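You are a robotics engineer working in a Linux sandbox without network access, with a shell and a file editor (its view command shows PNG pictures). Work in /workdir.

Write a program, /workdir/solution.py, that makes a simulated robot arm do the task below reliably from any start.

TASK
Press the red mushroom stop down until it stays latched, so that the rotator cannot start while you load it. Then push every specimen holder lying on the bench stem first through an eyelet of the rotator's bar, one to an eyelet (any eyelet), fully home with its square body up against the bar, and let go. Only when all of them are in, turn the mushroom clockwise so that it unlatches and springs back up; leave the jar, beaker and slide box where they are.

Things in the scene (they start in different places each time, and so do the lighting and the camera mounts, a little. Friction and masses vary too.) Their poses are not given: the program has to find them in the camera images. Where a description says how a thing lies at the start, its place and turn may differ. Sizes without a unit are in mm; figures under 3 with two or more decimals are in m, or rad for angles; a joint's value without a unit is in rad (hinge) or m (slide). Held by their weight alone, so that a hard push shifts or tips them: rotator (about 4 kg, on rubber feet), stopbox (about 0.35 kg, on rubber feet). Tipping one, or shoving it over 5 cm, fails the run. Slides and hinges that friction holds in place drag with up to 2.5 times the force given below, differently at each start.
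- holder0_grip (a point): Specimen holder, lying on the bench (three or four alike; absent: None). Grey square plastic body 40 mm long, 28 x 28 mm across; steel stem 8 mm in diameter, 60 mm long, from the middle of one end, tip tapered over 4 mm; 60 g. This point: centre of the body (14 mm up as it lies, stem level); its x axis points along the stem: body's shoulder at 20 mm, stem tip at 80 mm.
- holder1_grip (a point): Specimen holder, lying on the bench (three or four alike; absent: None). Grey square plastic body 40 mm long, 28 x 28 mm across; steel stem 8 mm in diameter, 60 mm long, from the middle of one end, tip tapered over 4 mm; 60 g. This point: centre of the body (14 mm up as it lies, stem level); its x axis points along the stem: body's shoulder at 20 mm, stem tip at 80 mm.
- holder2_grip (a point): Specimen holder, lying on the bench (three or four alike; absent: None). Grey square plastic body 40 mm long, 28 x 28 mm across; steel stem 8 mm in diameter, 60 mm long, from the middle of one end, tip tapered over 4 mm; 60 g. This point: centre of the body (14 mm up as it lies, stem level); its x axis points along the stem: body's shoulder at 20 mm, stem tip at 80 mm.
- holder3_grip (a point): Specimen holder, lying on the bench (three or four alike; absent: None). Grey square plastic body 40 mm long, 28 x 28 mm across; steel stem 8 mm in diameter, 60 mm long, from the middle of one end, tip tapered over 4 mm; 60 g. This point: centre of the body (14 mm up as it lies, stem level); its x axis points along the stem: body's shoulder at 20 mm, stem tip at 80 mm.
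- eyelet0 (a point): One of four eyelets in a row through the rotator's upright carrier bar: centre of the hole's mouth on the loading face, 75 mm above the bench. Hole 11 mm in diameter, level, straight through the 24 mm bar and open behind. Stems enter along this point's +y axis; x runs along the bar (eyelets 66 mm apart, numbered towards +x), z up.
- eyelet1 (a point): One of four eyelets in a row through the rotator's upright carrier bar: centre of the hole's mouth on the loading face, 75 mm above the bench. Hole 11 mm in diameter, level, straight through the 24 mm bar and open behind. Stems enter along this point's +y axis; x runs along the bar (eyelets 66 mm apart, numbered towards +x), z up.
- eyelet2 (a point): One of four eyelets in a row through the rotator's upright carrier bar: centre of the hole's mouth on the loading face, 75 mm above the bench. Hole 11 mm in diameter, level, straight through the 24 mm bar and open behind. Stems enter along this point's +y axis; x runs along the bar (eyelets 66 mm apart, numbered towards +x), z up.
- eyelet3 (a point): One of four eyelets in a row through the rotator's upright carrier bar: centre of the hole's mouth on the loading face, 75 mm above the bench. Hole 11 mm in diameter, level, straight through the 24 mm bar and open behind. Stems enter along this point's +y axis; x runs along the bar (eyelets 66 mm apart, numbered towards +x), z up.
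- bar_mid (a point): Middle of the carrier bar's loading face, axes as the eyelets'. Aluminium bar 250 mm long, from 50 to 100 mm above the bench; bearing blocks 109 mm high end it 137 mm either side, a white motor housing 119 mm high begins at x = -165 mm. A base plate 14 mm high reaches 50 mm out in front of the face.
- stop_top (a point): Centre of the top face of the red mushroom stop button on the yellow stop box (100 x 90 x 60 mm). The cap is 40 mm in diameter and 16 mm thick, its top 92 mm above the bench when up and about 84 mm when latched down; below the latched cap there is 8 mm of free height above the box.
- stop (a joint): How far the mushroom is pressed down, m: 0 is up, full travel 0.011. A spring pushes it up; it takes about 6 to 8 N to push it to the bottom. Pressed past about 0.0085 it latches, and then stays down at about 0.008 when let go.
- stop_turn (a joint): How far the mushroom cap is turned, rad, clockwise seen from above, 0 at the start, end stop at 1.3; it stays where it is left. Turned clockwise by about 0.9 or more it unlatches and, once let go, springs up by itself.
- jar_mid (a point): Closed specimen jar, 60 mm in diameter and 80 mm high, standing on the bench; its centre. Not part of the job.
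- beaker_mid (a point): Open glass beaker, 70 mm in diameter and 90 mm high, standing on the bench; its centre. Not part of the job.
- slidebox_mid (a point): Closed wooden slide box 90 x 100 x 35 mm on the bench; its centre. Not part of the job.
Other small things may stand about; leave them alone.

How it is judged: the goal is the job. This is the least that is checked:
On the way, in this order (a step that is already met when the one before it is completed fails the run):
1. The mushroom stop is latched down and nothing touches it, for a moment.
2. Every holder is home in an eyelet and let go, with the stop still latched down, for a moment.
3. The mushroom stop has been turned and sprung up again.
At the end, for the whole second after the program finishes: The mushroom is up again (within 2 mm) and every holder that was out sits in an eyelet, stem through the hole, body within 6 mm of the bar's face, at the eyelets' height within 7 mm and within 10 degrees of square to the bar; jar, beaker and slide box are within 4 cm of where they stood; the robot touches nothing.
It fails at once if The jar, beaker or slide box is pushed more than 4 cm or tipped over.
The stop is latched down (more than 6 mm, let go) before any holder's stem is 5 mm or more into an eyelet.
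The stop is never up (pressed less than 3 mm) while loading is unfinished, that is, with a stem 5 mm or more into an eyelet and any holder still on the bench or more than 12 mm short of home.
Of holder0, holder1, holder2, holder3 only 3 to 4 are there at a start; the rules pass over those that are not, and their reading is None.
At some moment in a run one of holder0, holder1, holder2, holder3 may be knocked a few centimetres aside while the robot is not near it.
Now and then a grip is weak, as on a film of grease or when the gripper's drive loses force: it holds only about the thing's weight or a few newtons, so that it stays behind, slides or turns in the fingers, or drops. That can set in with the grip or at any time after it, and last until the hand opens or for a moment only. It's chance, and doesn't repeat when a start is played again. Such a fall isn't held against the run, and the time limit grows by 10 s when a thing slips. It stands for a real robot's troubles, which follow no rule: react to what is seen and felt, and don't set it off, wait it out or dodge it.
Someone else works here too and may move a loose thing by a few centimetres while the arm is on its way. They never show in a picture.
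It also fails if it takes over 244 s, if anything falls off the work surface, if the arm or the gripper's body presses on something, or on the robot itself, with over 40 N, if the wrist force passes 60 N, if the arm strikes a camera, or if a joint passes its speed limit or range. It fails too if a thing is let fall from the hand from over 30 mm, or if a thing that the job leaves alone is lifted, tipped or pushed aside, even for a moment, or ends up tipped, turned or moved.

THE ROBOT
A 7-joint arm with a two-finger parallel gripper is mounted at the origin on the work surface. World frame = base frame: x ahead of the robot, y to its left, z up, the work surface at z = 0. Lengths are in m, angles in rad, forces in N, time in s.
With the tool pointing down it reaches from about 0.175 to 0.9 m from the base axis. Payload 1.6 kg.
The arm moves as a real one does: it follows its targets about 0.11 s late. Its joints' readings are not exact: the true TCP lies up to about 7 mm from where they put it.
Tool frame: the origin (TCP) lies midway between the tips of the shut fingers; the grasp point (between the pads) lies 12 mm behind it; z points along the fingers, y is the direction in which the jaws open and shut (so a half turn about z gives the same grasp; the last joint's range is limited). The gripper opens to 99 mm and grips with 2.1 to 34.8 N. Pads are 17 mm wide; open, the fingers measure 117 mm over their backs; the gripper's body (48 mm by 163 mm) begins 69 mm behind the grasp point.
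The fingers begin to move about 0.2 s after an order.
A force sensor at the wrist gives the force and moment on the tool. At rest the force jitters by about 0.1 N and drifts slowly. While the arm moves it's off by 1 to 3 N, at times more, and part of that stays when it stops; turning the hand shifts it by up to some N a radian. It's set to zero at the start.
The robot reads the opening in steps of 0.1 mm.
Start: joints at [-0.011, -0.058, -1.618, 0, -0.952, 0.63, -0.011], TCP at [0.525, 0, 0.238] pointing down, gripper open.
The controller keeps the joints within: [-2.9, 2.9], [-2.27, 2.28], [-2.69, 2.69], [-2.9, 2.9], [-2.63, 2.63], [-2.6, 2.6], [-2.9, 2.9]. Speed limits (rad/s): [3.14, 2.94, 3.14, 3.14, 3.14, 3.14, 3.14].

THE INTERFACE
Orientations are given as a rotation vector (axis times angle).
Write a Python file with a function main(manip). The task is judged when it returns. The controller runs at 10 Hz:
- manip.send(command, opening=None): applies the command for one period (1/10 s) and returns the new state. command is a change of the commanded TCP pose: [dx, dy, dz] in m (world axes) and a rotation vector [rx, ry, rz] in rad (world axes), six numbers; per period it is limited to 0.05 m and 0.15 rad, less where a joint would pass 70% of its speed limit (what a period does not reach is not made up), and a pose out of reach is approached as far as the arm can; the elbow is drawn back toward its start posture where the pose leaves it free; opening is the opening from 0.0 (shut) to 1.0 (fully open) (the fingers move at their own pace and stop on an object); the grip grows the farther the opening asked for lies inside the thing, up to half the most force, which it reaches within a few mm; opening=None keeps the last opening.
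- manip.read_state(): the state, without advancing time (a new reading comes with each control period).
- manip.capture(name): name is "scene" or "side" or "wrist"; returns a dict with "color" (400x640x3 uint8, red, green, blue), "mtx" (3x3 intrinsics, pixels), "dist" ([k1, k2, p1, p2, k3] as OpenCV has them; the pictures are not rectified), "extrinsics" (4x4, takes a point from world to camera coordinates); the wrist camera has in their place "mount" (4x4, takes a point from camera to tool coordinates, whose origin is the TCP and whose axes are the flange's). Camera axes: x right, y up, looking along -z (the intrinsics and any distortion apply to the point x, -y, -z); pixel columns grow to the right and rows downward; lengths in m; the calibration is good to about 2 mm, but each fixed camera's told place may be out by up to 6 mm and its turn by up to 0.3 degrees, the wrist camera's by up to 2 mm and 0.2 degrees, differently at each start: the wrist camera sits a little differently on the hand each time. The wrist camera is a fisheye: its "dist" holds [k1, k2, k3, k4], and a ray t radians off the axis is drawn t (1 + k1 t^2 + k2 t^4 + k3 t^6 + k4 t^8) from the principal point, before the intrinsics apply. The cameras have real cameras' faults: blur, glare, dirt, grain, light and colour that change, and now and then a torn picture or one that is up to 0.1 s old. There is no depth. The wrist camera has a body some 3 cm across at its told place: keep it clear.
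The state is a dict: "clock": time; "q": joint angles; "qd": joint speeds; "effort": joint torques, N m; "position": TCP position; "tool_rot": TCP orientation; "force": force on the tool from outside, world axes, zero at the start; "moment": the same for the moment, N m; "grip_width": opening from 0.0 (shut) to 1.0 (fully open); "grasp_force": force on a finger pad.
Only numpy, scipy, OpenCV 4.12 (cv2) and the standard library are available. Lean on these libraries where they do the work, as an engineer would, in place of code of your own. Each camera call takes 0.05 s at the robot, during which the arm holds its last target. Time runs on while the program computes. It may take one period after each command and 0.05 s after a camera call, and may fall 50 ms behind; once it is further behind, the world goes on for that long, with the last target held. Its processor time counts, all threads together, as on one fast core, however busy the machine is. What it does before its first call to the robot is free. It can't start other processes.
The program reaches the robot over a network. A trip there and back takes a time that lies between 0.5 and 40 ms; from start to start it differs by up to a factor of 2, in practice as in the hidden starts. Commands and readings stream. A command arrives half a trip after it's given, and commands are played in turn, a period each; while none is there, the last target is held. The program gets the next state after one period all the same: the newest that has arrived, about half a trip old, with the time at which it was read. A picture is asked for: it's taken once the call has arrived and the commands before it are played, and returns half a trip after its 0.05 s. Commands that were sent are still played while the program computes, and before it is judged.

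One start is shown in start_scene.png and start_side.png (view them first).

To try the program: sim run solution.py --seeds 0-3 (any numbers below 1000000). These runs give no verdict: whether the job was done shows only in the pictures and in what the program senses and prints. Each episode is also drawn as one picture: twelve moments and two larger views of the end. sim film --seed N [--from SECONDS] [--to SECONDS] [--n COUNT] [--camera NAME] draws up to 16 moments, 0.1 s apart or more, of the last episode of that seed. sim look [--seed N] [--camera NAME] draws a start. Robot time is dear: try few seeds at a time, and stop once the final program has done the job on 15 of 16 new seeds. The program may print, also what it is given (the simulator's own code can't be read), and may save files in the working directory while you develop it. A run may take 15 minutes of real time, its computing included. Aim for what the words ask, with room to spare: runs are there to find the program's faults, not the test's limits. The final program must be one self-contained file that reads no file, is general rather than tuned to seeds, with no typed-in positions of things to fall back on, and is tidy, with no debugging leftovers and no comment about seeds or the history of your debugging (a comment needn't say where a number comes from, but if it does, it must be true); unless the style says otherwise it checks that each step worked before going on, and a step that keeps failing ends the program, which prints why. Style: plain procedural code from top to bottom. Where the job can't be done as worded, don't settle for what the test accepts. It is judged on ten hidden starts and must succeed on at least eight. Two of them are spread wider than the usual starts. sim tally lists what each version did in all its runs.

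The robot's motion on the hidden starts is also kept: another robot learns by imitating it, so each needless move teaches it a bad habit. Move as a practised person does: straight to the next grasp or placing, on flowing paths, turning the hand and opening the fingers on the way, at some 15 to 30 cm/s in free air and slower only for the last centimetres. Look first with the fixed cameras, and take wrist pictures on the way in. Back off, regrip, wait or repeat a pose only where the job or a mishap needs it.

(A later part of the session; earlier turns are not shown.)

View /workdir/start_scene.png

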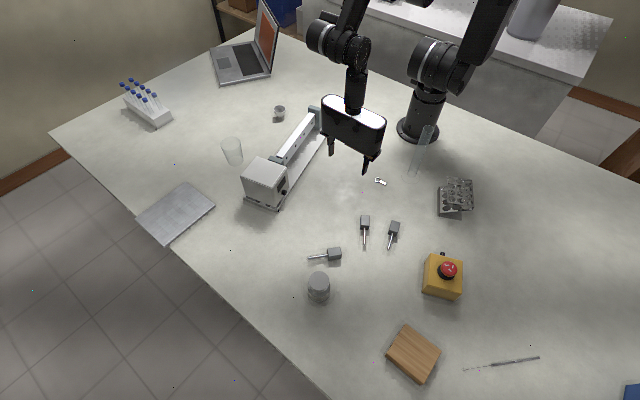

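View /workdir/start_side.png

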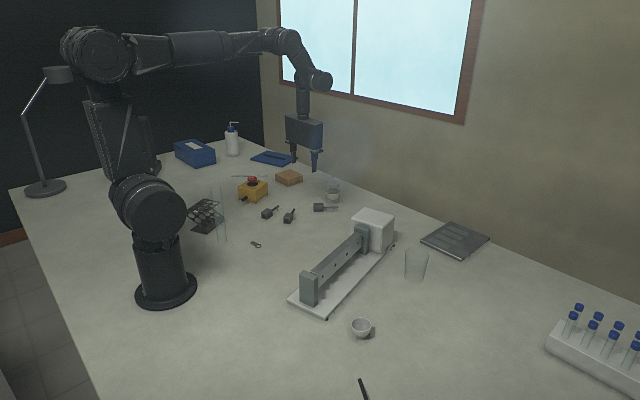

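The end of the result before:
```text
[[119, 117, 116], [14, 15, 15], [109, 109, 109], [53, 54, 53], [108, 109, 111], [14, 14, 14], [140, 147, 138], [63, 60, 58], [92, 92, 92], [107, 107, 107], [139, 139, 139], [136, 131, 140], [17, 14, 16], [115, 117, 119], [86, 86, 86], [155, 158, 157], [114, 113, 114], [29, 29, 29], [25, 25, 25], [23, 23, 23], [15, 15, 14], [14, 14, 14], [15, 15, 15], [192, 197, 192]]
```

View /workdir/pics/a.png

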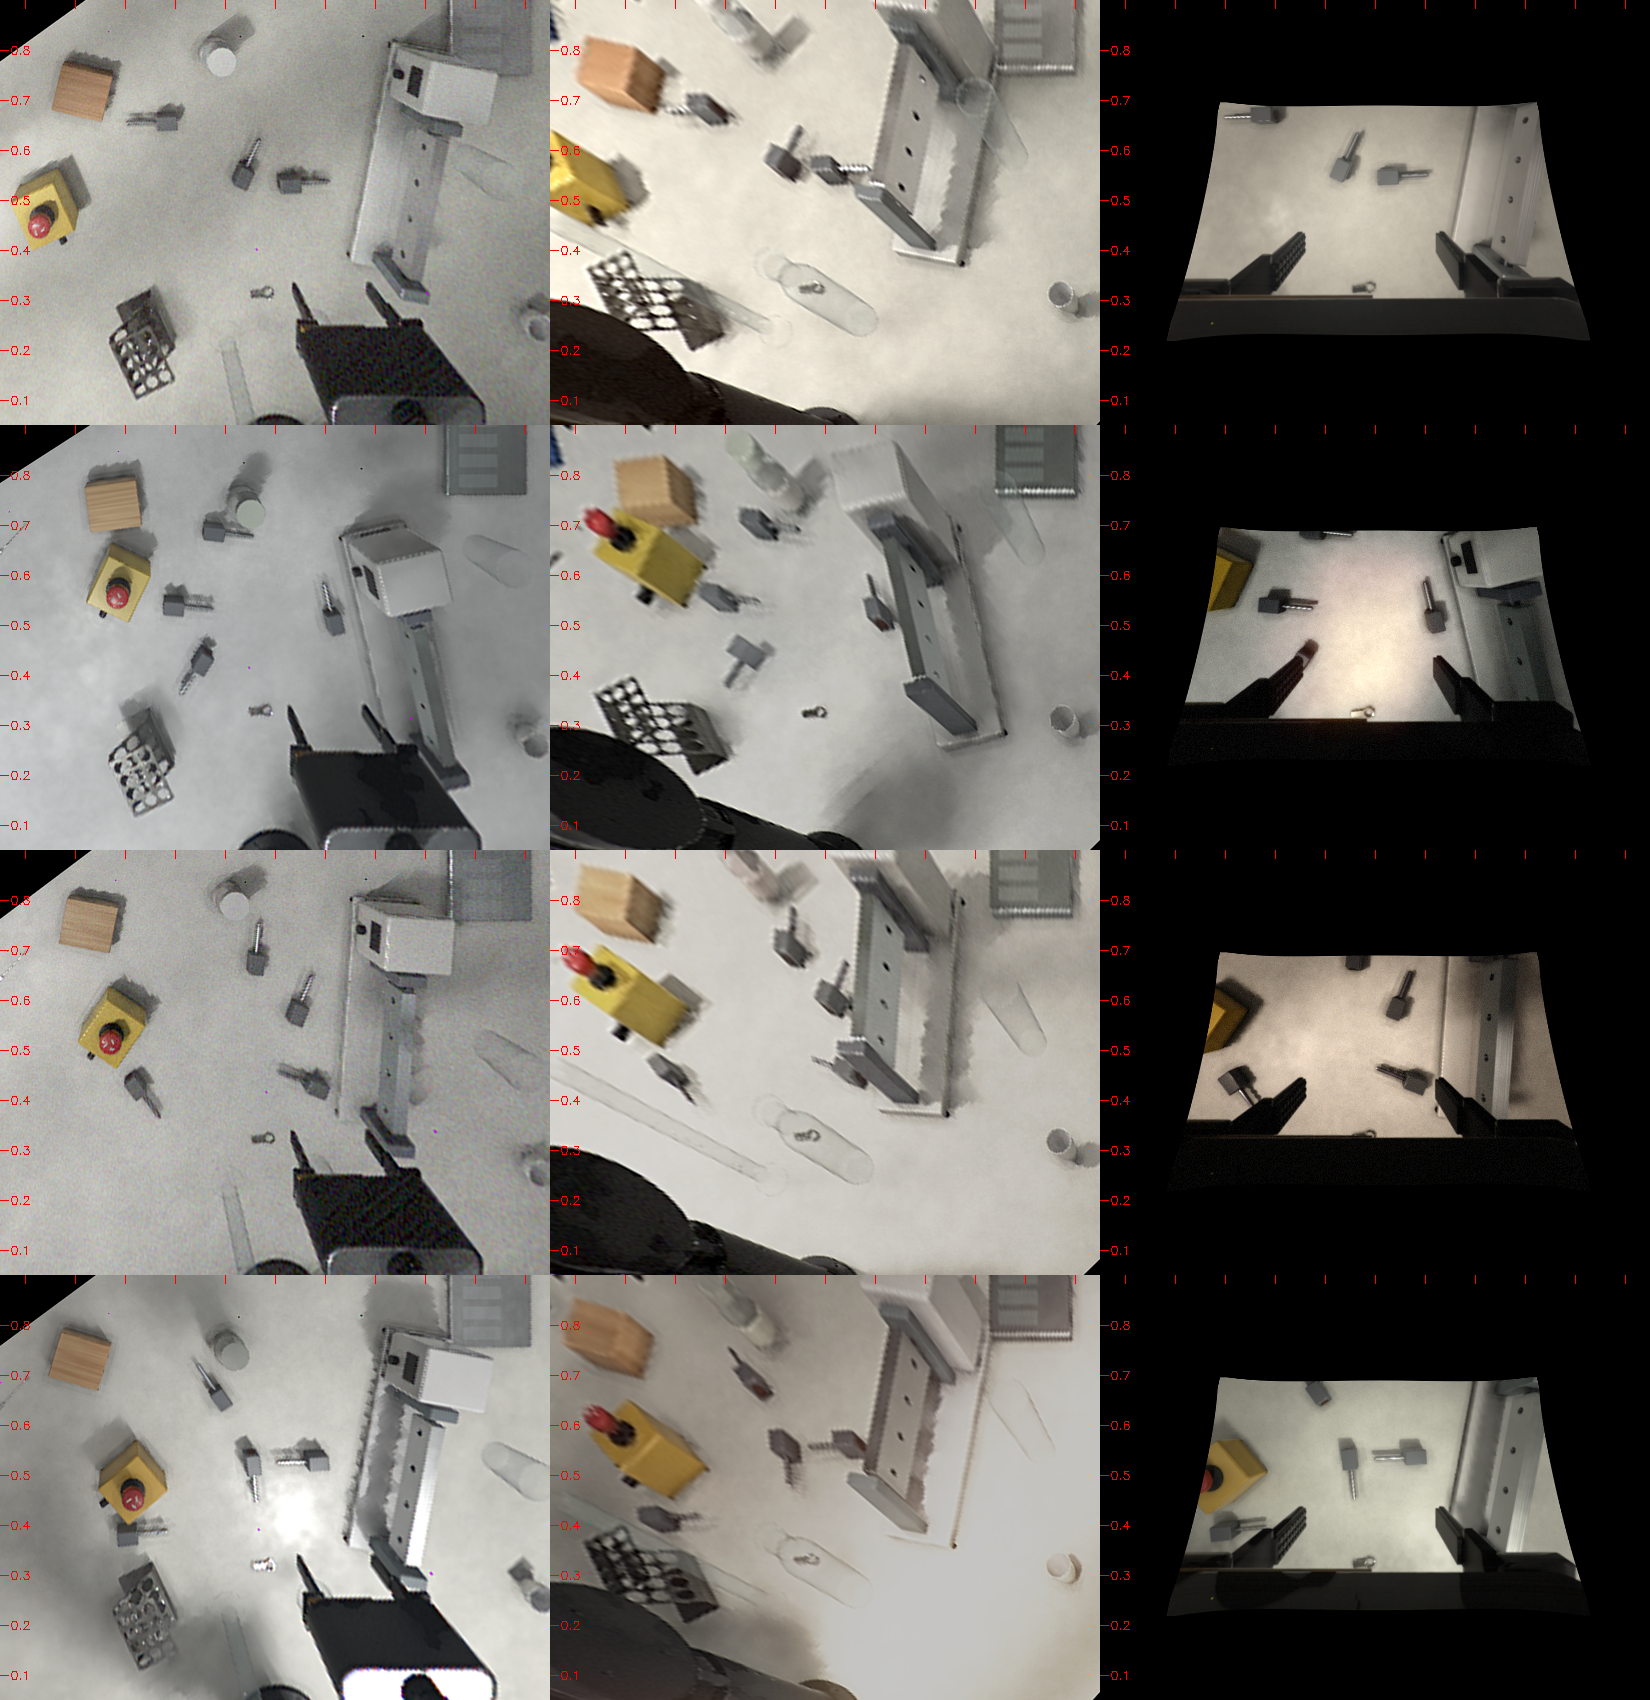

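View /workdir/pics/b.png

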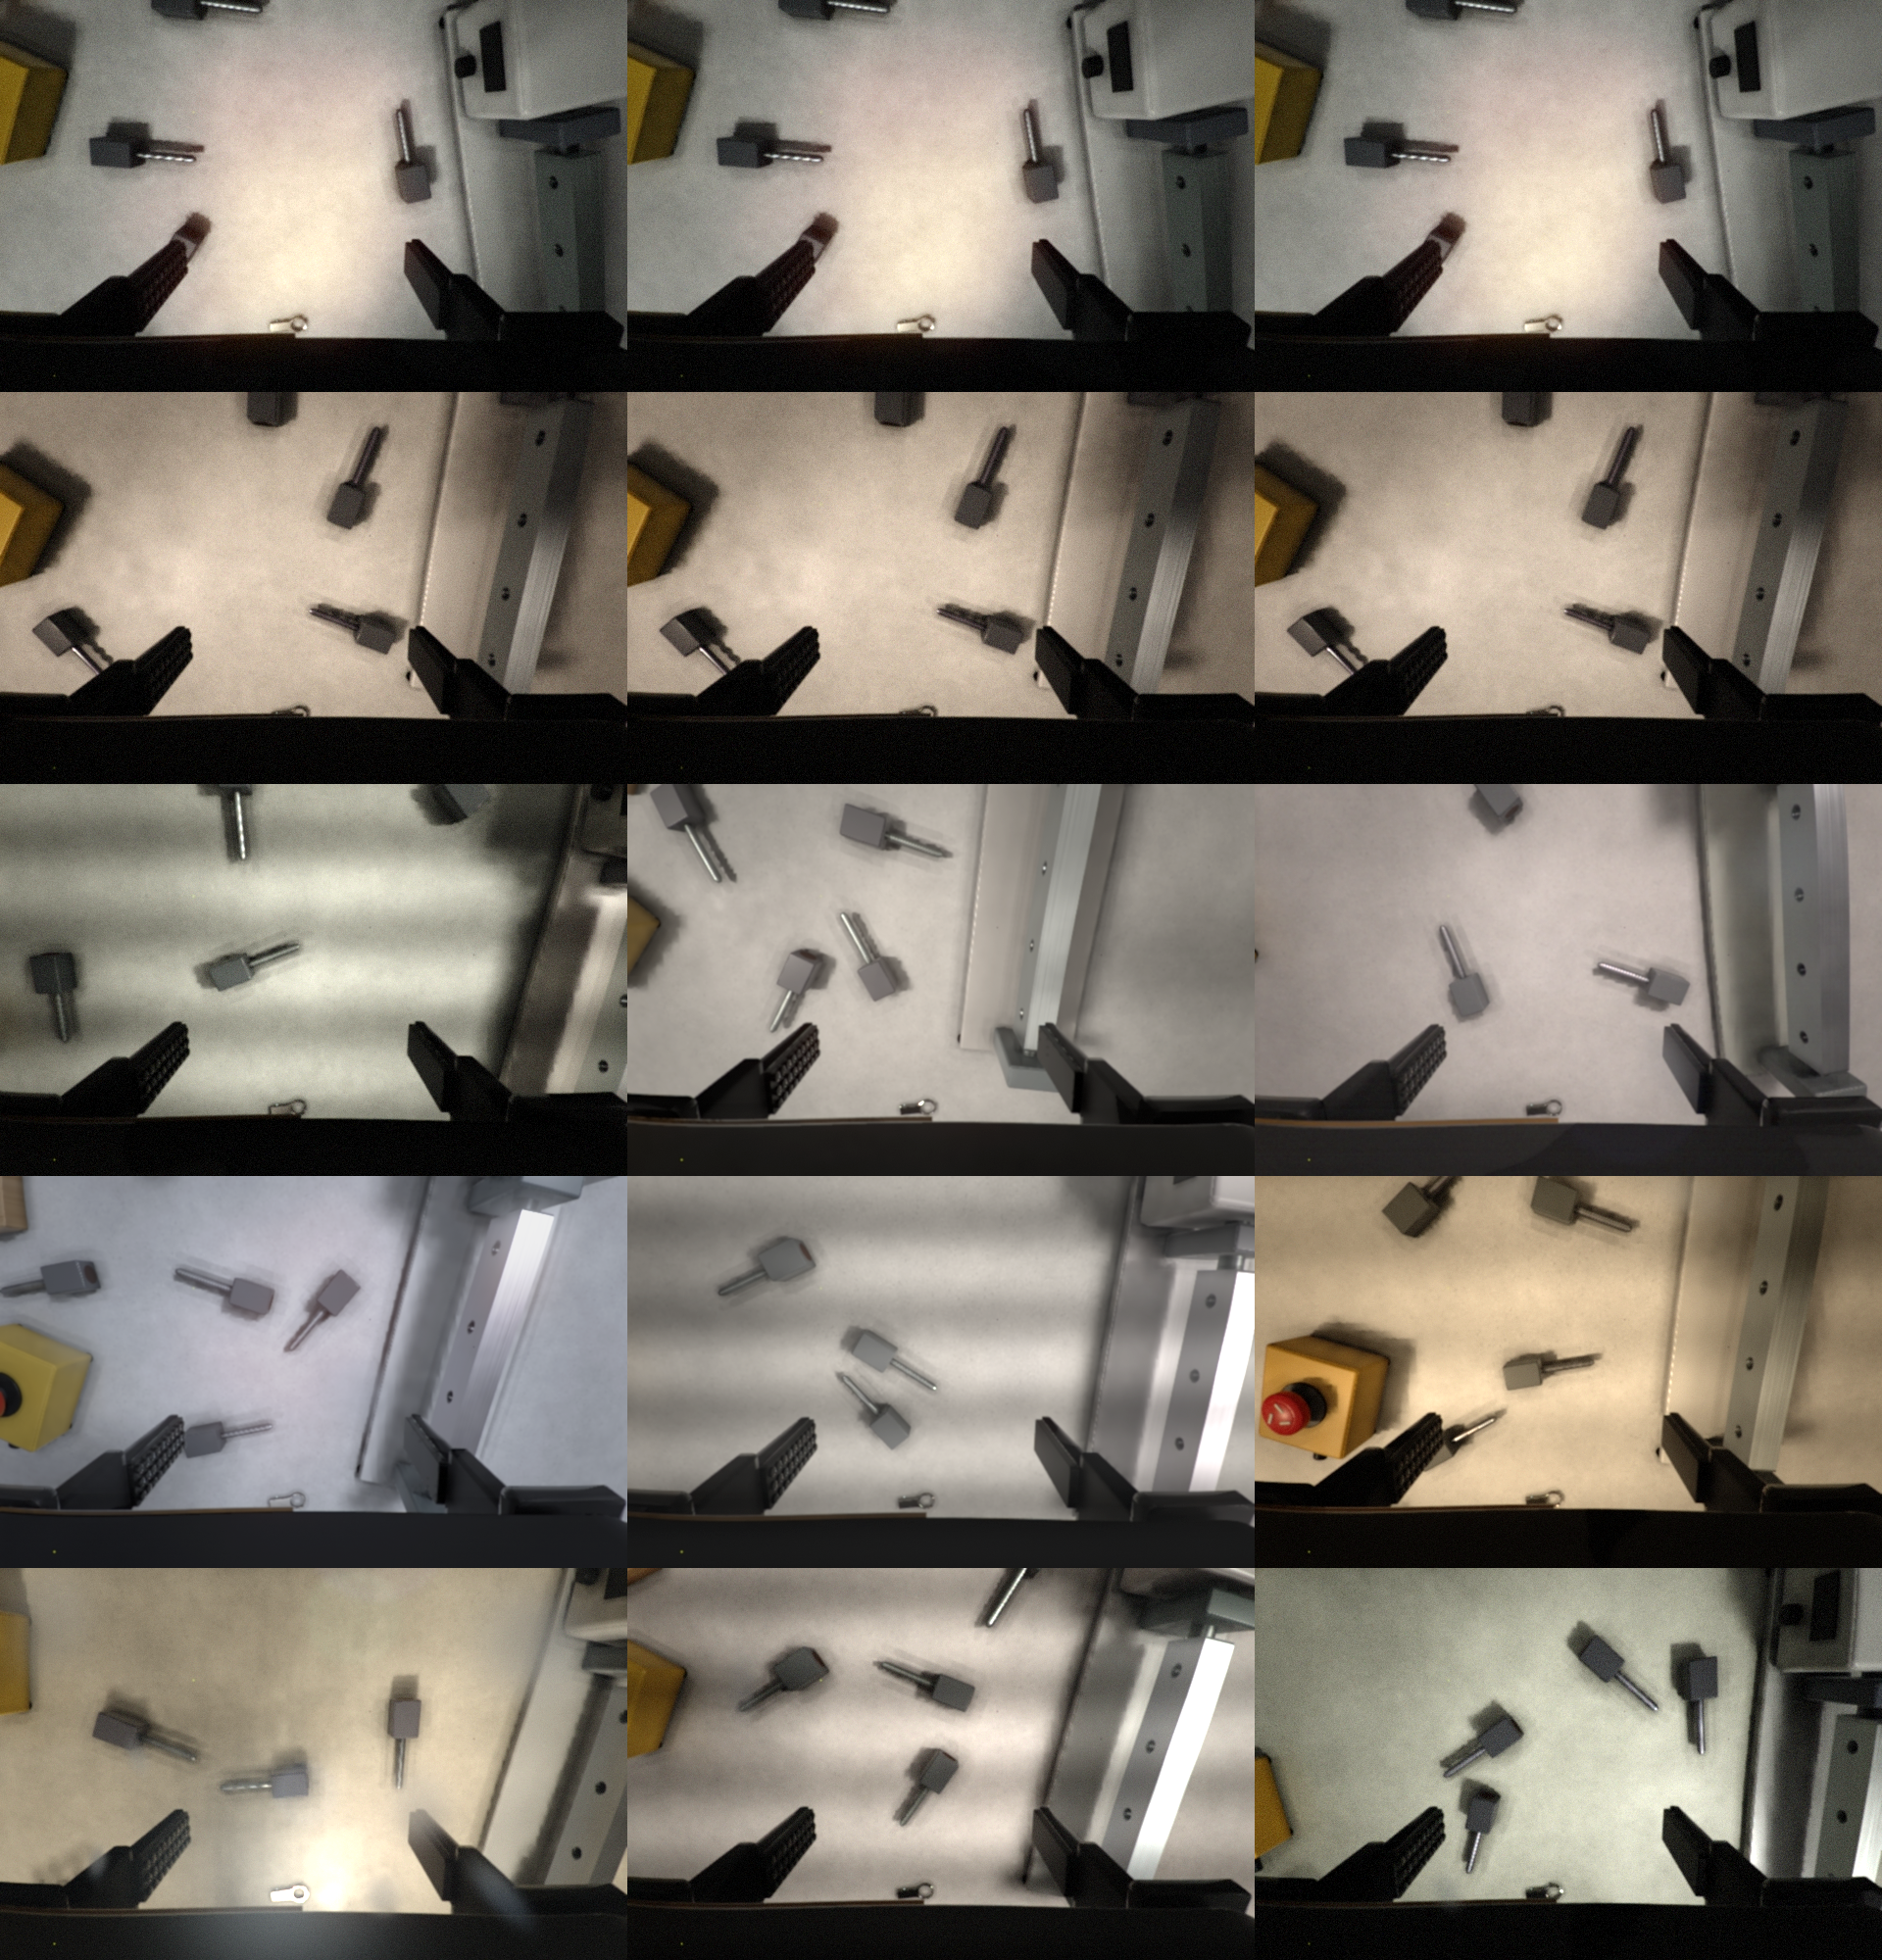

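```bash
cd /workdir; cat > p1.py <<'E'
from u import *
import itertools,time
from scipy import ndimage
def view(c,s):
    im,P=mk(c,s)
    g=im.astype(np.float32).mean(2)
    L=np.log(cv2.GaussianBlur(g,(0,0),0.8)+0.1*np.median(g)+1)
    G=np.dstack([cv2.Sobel(L,-1,1,0),cv2.Sobel(L,-1,0,1)])/8
    G/=np.linalg.norm(G,axis=2,keepdims=True)+0.04
    dots=cv2.GaussianBlur(cv2.morphologyEx(L,cv2.MORPH_BLACKHAT,np.ones((5,5) if 'mount' not in c else (15,15),np.uint8)),(0,0),0.6)
    return dict(im=im,P=P,eye=-np.linalg.solve(P[:,:3],P[:,3]),L=L,G=G,wrist='mount' in c)
def box_edges(lo,hi):
    out=[];lim=np.array([lo,hi],float)/1000
    for a in range(3):
        b,c=(a+1)%3,(a+2)%3
        for i,j in itertools.product((0,1),repeat=2):
            e=np.zeros((4,3));e[:2,a]=lim[:,a];e[:2,b]=lim[i,b];e[:2,c]=lim[j,c]
            e[2,b]=2*i-1;e[3,c]=2*j-1
            if i!=j:e[[0,1]]=e[[1,0]]
            out.append(e)
    return np.array(out)
def proj(P,X):
    h=X@P[:,:3].T+P[:,3];return h[...,:2]/h[...,2:]
def T(p):
    c,s=np.cos(p[2]),np.sin(p[2]);return np.array([[c,-s,0,p[0]],[s,c,0,p[1]],[0,0,1,p[3] if len(p)>3 else 0],[0,0,0,1]])
def visible(boxes,eye,step=0.012):
    E=np.concatenate([box_edges(*b) for b in boxes]);X=[];D=[];I=[]
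    for k,e in enumerate(E):
        l=np.linalg.norm(e[1]-e[0]);n=max(2,int(l/step))
        X.append(e[0]+np.outer((np.arange(n)+.5)/n,e[1]-e[0]));D.append(np.tile((e[1]-e[0])/l,(n,1)));I+=[k]*n
    X=np.vstack(X);D=np.vstack(D);ok=np.ones(len(X),bool)
    for b in boxes:
        t=((np.array(b)/1000+[[2e-4],[-2e-4]])[:,None]-X)/(eye-X)
        ok&=~((t.min(0).max(1)<t.max(0).min(1))&(t.max(0).min(1)>0))
    return X[ok],D[ok],np.array(I)[ok]
def sc(v,p,boxes):
    M=T(p);X,D,I=visible(boxes,(np.linalg.inv(M)@np.r_[v['eye'],1])[:3]);P=v['P']@M
    a=proj(P,X);t=proj(P,X+D*1e-3)-a;t/=np.linalg.norm(t,axis=1,keepdims=True)
    g=np.stack([ndimage.map_coordinates(v['G'][...,k],a.T[::-1],order=1) for k in (0,1)],1)
    r=g[:,0]*t[:,1]-g[:,1]*t[:,0]
    n=np.bincount(I);return (np.abs(np.bincount(I,r))).sum()/len(I),a
B=[[(-125,0,50),(125,24,100)],[(137,-13,14),(153,37,109)],[(-153,-13,14),(-137,37,109)],[(-255,-35,14),(-165,59,119)],[(-265,-50,4),(165,74,14)]]
def back(v,uv,z):
    d=np.linalg.solve(v['P'][:,:3],np.r_[uv,1]);return v['eye']+d*(z-v['eye'][2])/d[2]
if __name__=='__main__':
    from scipy.optimize import minimize
    H={0:((616,35),(539,260)),2:((616,58),(546,280)),4:((602,11),(532,242)),6:((591,67),(548,291)),10:((620,14),(558,243)),11:((603,67),(527,286))}
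    VS=[]
    for i,h in H.items():
        d=load(i);V=[view(d[n][0],d['s']) for n in ('scene','side','wrist')]
        a,b=[back(V[2],x,0.075) for x in h];p=np.r_[(a+b)[:2]/2,np.arctan2(*(b-a)[1::-1]),0];print(np.linalg.norm(a-b))
        for v in V:
            q=max((p+[x,y,0,0] for x in np.arange(-.012,.013,.003) for y in np.arange(-.012,.013,.003)),key=lambda q:sc(v,q,B)[0])
            VS.append([v,q])
    B=np.array(B,float)
    for it in range(3):
        for e in VS:
            e[1]=minimize(lambda q:-sc(e[0],q,B)[0],e[1],method='Nelder-Mead',options=dict(initial_simplex=e[1]+np.vstack([np.zeros(4),np.diag([.003,.003,.01,.002])]),maxfev=120)).x
        for idx in [(b,k,a) for b in range(1,5) for k in (0,1) for a in (0,1)]+[(4,0,2)]:
            def f(dv):
                C=B.copy();C[idx]+=dv;return sum(sc(v,q,C)[0] for v,q in VS)
            B[idx]+=max((-12,-9,-6,-4,-2,-1,0,1,2,4,6,9,12) if idx[2]<2 else (-2,-1,0,1,2),key=f)
        print(B.reshape(5,6))
    L=[]
    for v,q in VS[:9]:
        s,a=sc(v,q,B);print(q.round(4),s)
        k=1.5 if v['wrist'] else 4;c=np.array([480,200]) if v['wrist'] else a.mean(0)
        im=cv2.warpAffine(br(v['im']),np.array([[k,0,320-k*c[0]],[0,k,270-k*c[1]]]),(640,540),flags=cv2.INTER_CUBIC)
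        for x in (a-c)*k+[320,270]:cv2.circle(im,tuple(np.round(x).astype(int).tolist()),1,(255,0,0),-1)
        L.append(im)
    mos(L,3,'a')
E
time python3 p1.py
```

View /workdir/pics/a.png

```text
0.20035325451833189
0.20275434497304734
0.19902166854009518
0.20586962165739742
0.19675561796150132
0.20335575751019755
[[-125.    0.   50.  125.   24.  100.]
 [ 137.  -12.   14.  154.   36.  109.]
 [-154.  -13.   14. -137.   39.  109.]
 [-256.  -35.   14. -165.   60.  119.]
 [-264.  -50.    3.  165.   83.   14.]]
[[-125.    0.   50.  125.   24.  100.]
 [ 137.  -12.   14.  154.   36.  109.]
 [-166.  -13.   14. -137.   39.  109.]
 [-256.  -44.   14. -164.   61.  119.]
 [-252.  -50.    3.  165.   83.   14.]]
[[-125.    0.   50.  125.   24.  100.]
 [ 137.  -12.   14.  154.   36.  109.]
 [-170.  -13.   14. -137.   40.  109.]
 [-257.  -45.   14. -164.   63.  119.]
 [-243.  -50.    3.  165.   83.   14.]]
[ 0.5548 -0.2163  2.9555  0.0186] 0.48351568581962184
[ 5.396e-01 -2.299e-01  2.942e+00 -4.000e-04] 0.5262994413299596
[ 5.4860e-01 -2.2650e-01  2.9557e+00 -2.1000e-03] 0.19170489926718068
[ 0.5446 -0.2111  2.9797  0.0103] 0.44910735526293355
[ 0.5189 -0.2518  3.0172  0.0136] 0.3960331965802703
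[ 0.532  -0.2336  2.9848 -0.0045] 0.20583938571627966
[ 0.5782 -0.1968  2.9963  0.0204] 0.4742527960514546
[ 0.5675 -0.2098  2.9695 -0.0066] 0.5617012630016756
[ 5.6820e-01 -2.1300e-01  2.9902e+00 -7.0000e-04] 0.29905777766877534

real	1m10.043s
user	1m10.475s
sys	0m0.420s
```

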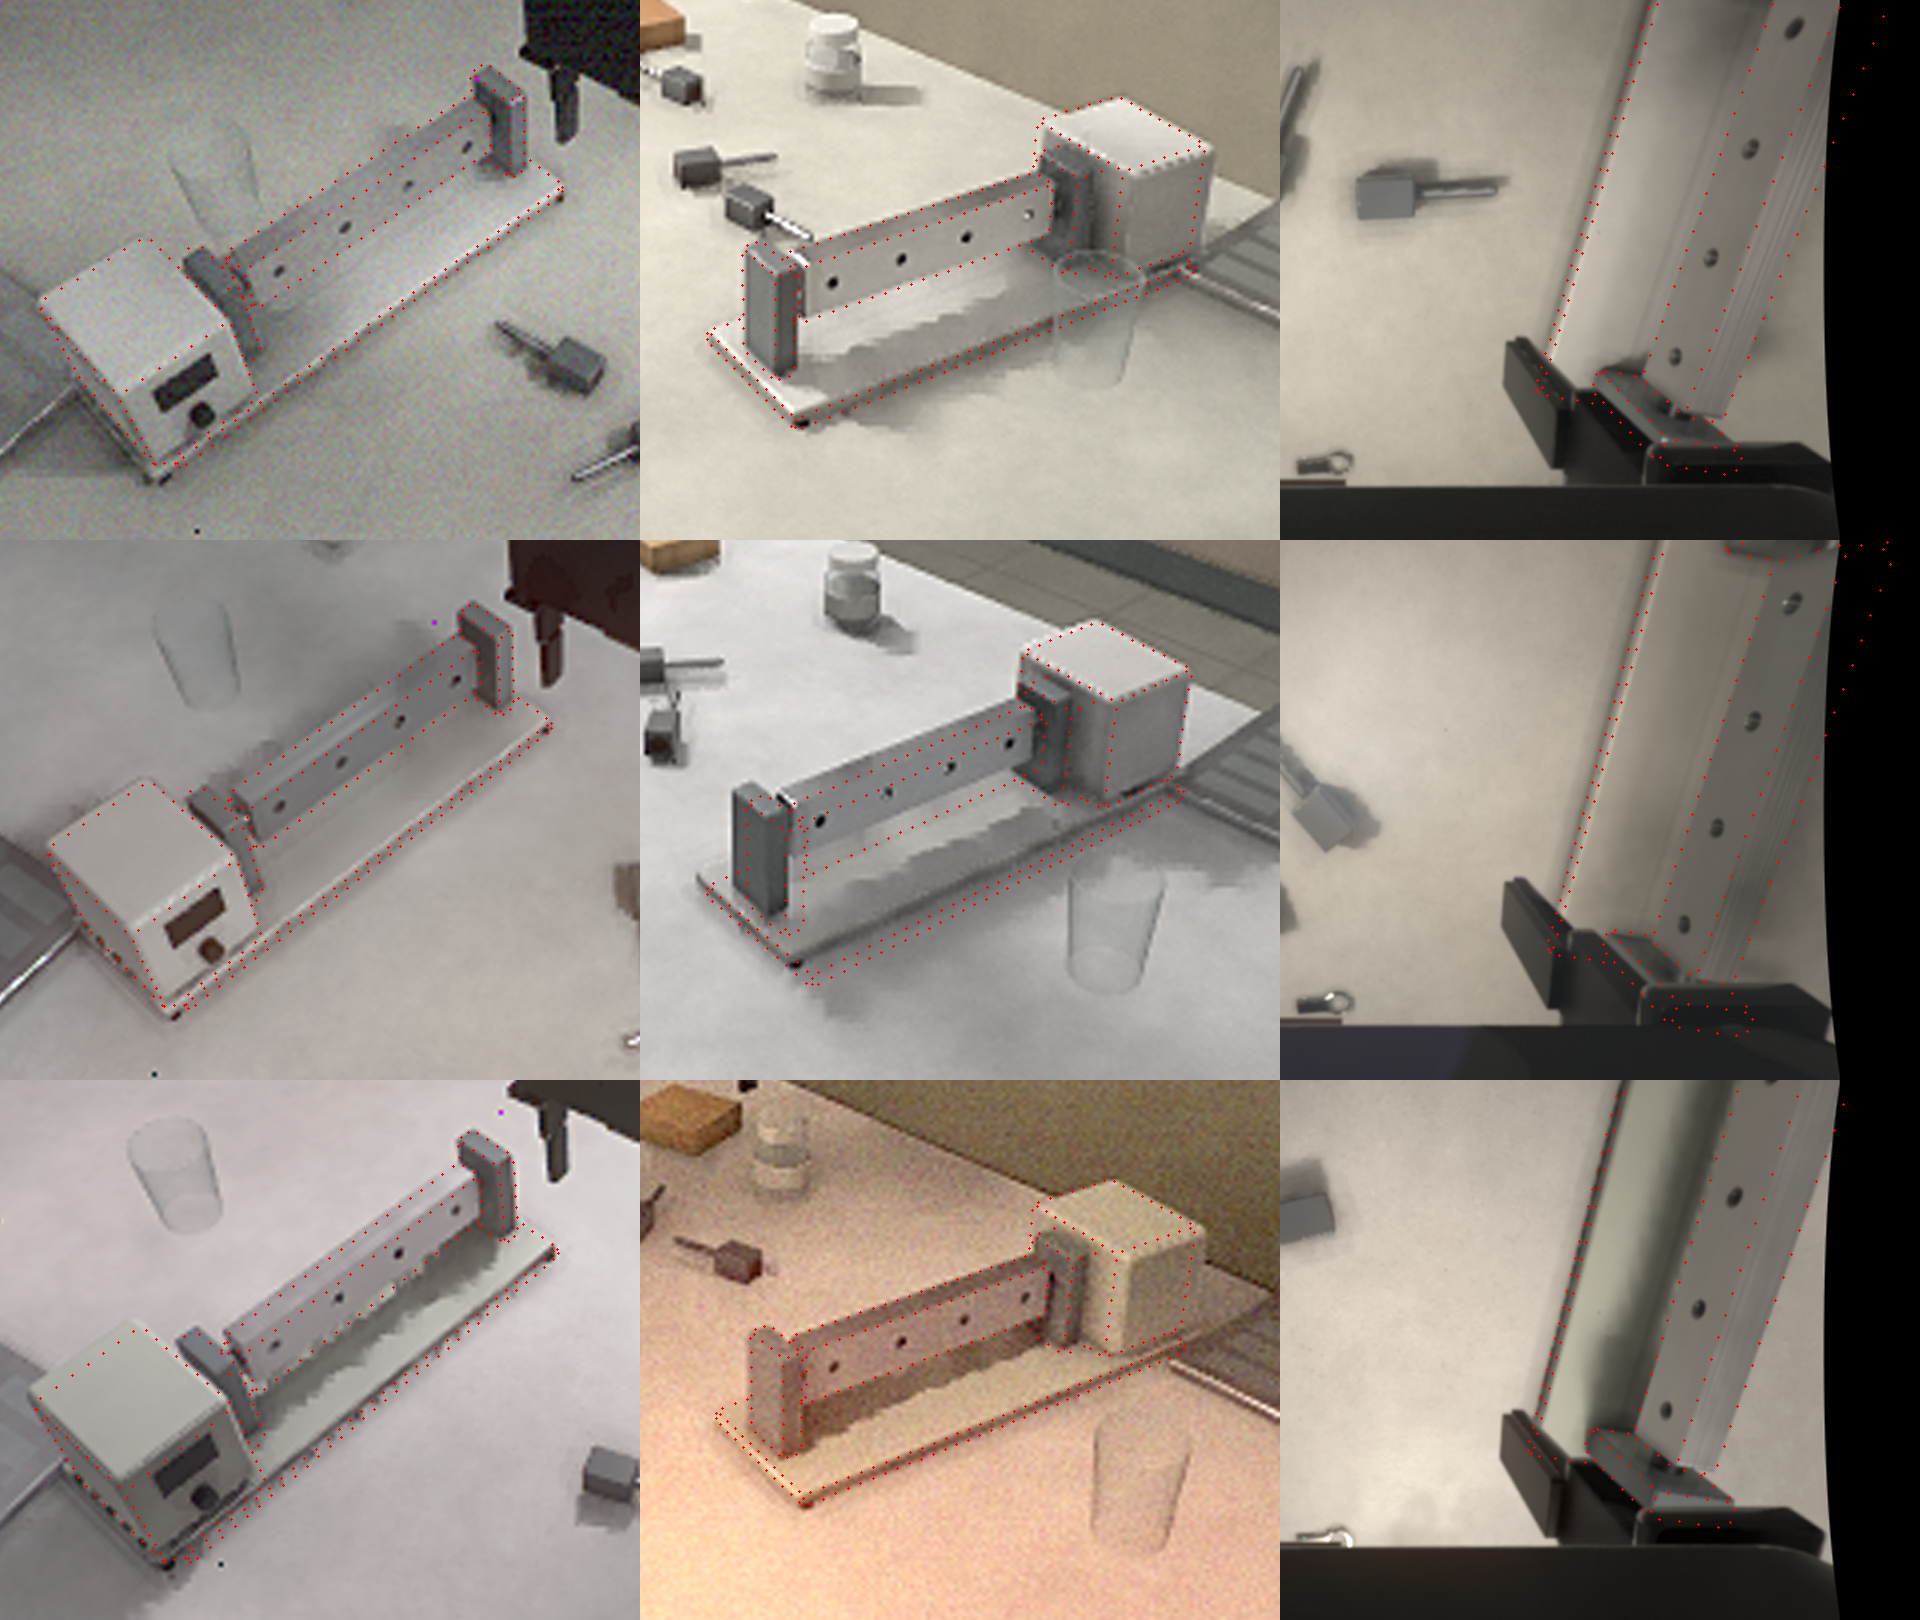

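```bash
cd /workdir; python3 -c "
from p1 import *
d=load(0);v=view(d['wrist'][0],d['s']);s=view(d['scene'][0],d['s'])
for a,b in (((338,152),(412,147)),((249,138),(279,62))):
  A=back(v,a,.028);B=back(v,b,.014);print(A,np.arctan2(*(B-A)[1::-1]),np.linalg.norm((B-A)[:2]))
print(back(s,(479,272),.092))
"
```

```text
[ 0.54928386 -0.02490828  0.028     ] -1.5246212376723038 0.07858265522315554
[0.56326381 0.06485859 0.028     ] -0.3963330667731541 0.07949469969534823
[0.50875252 0.44833499 0.092     ]
```

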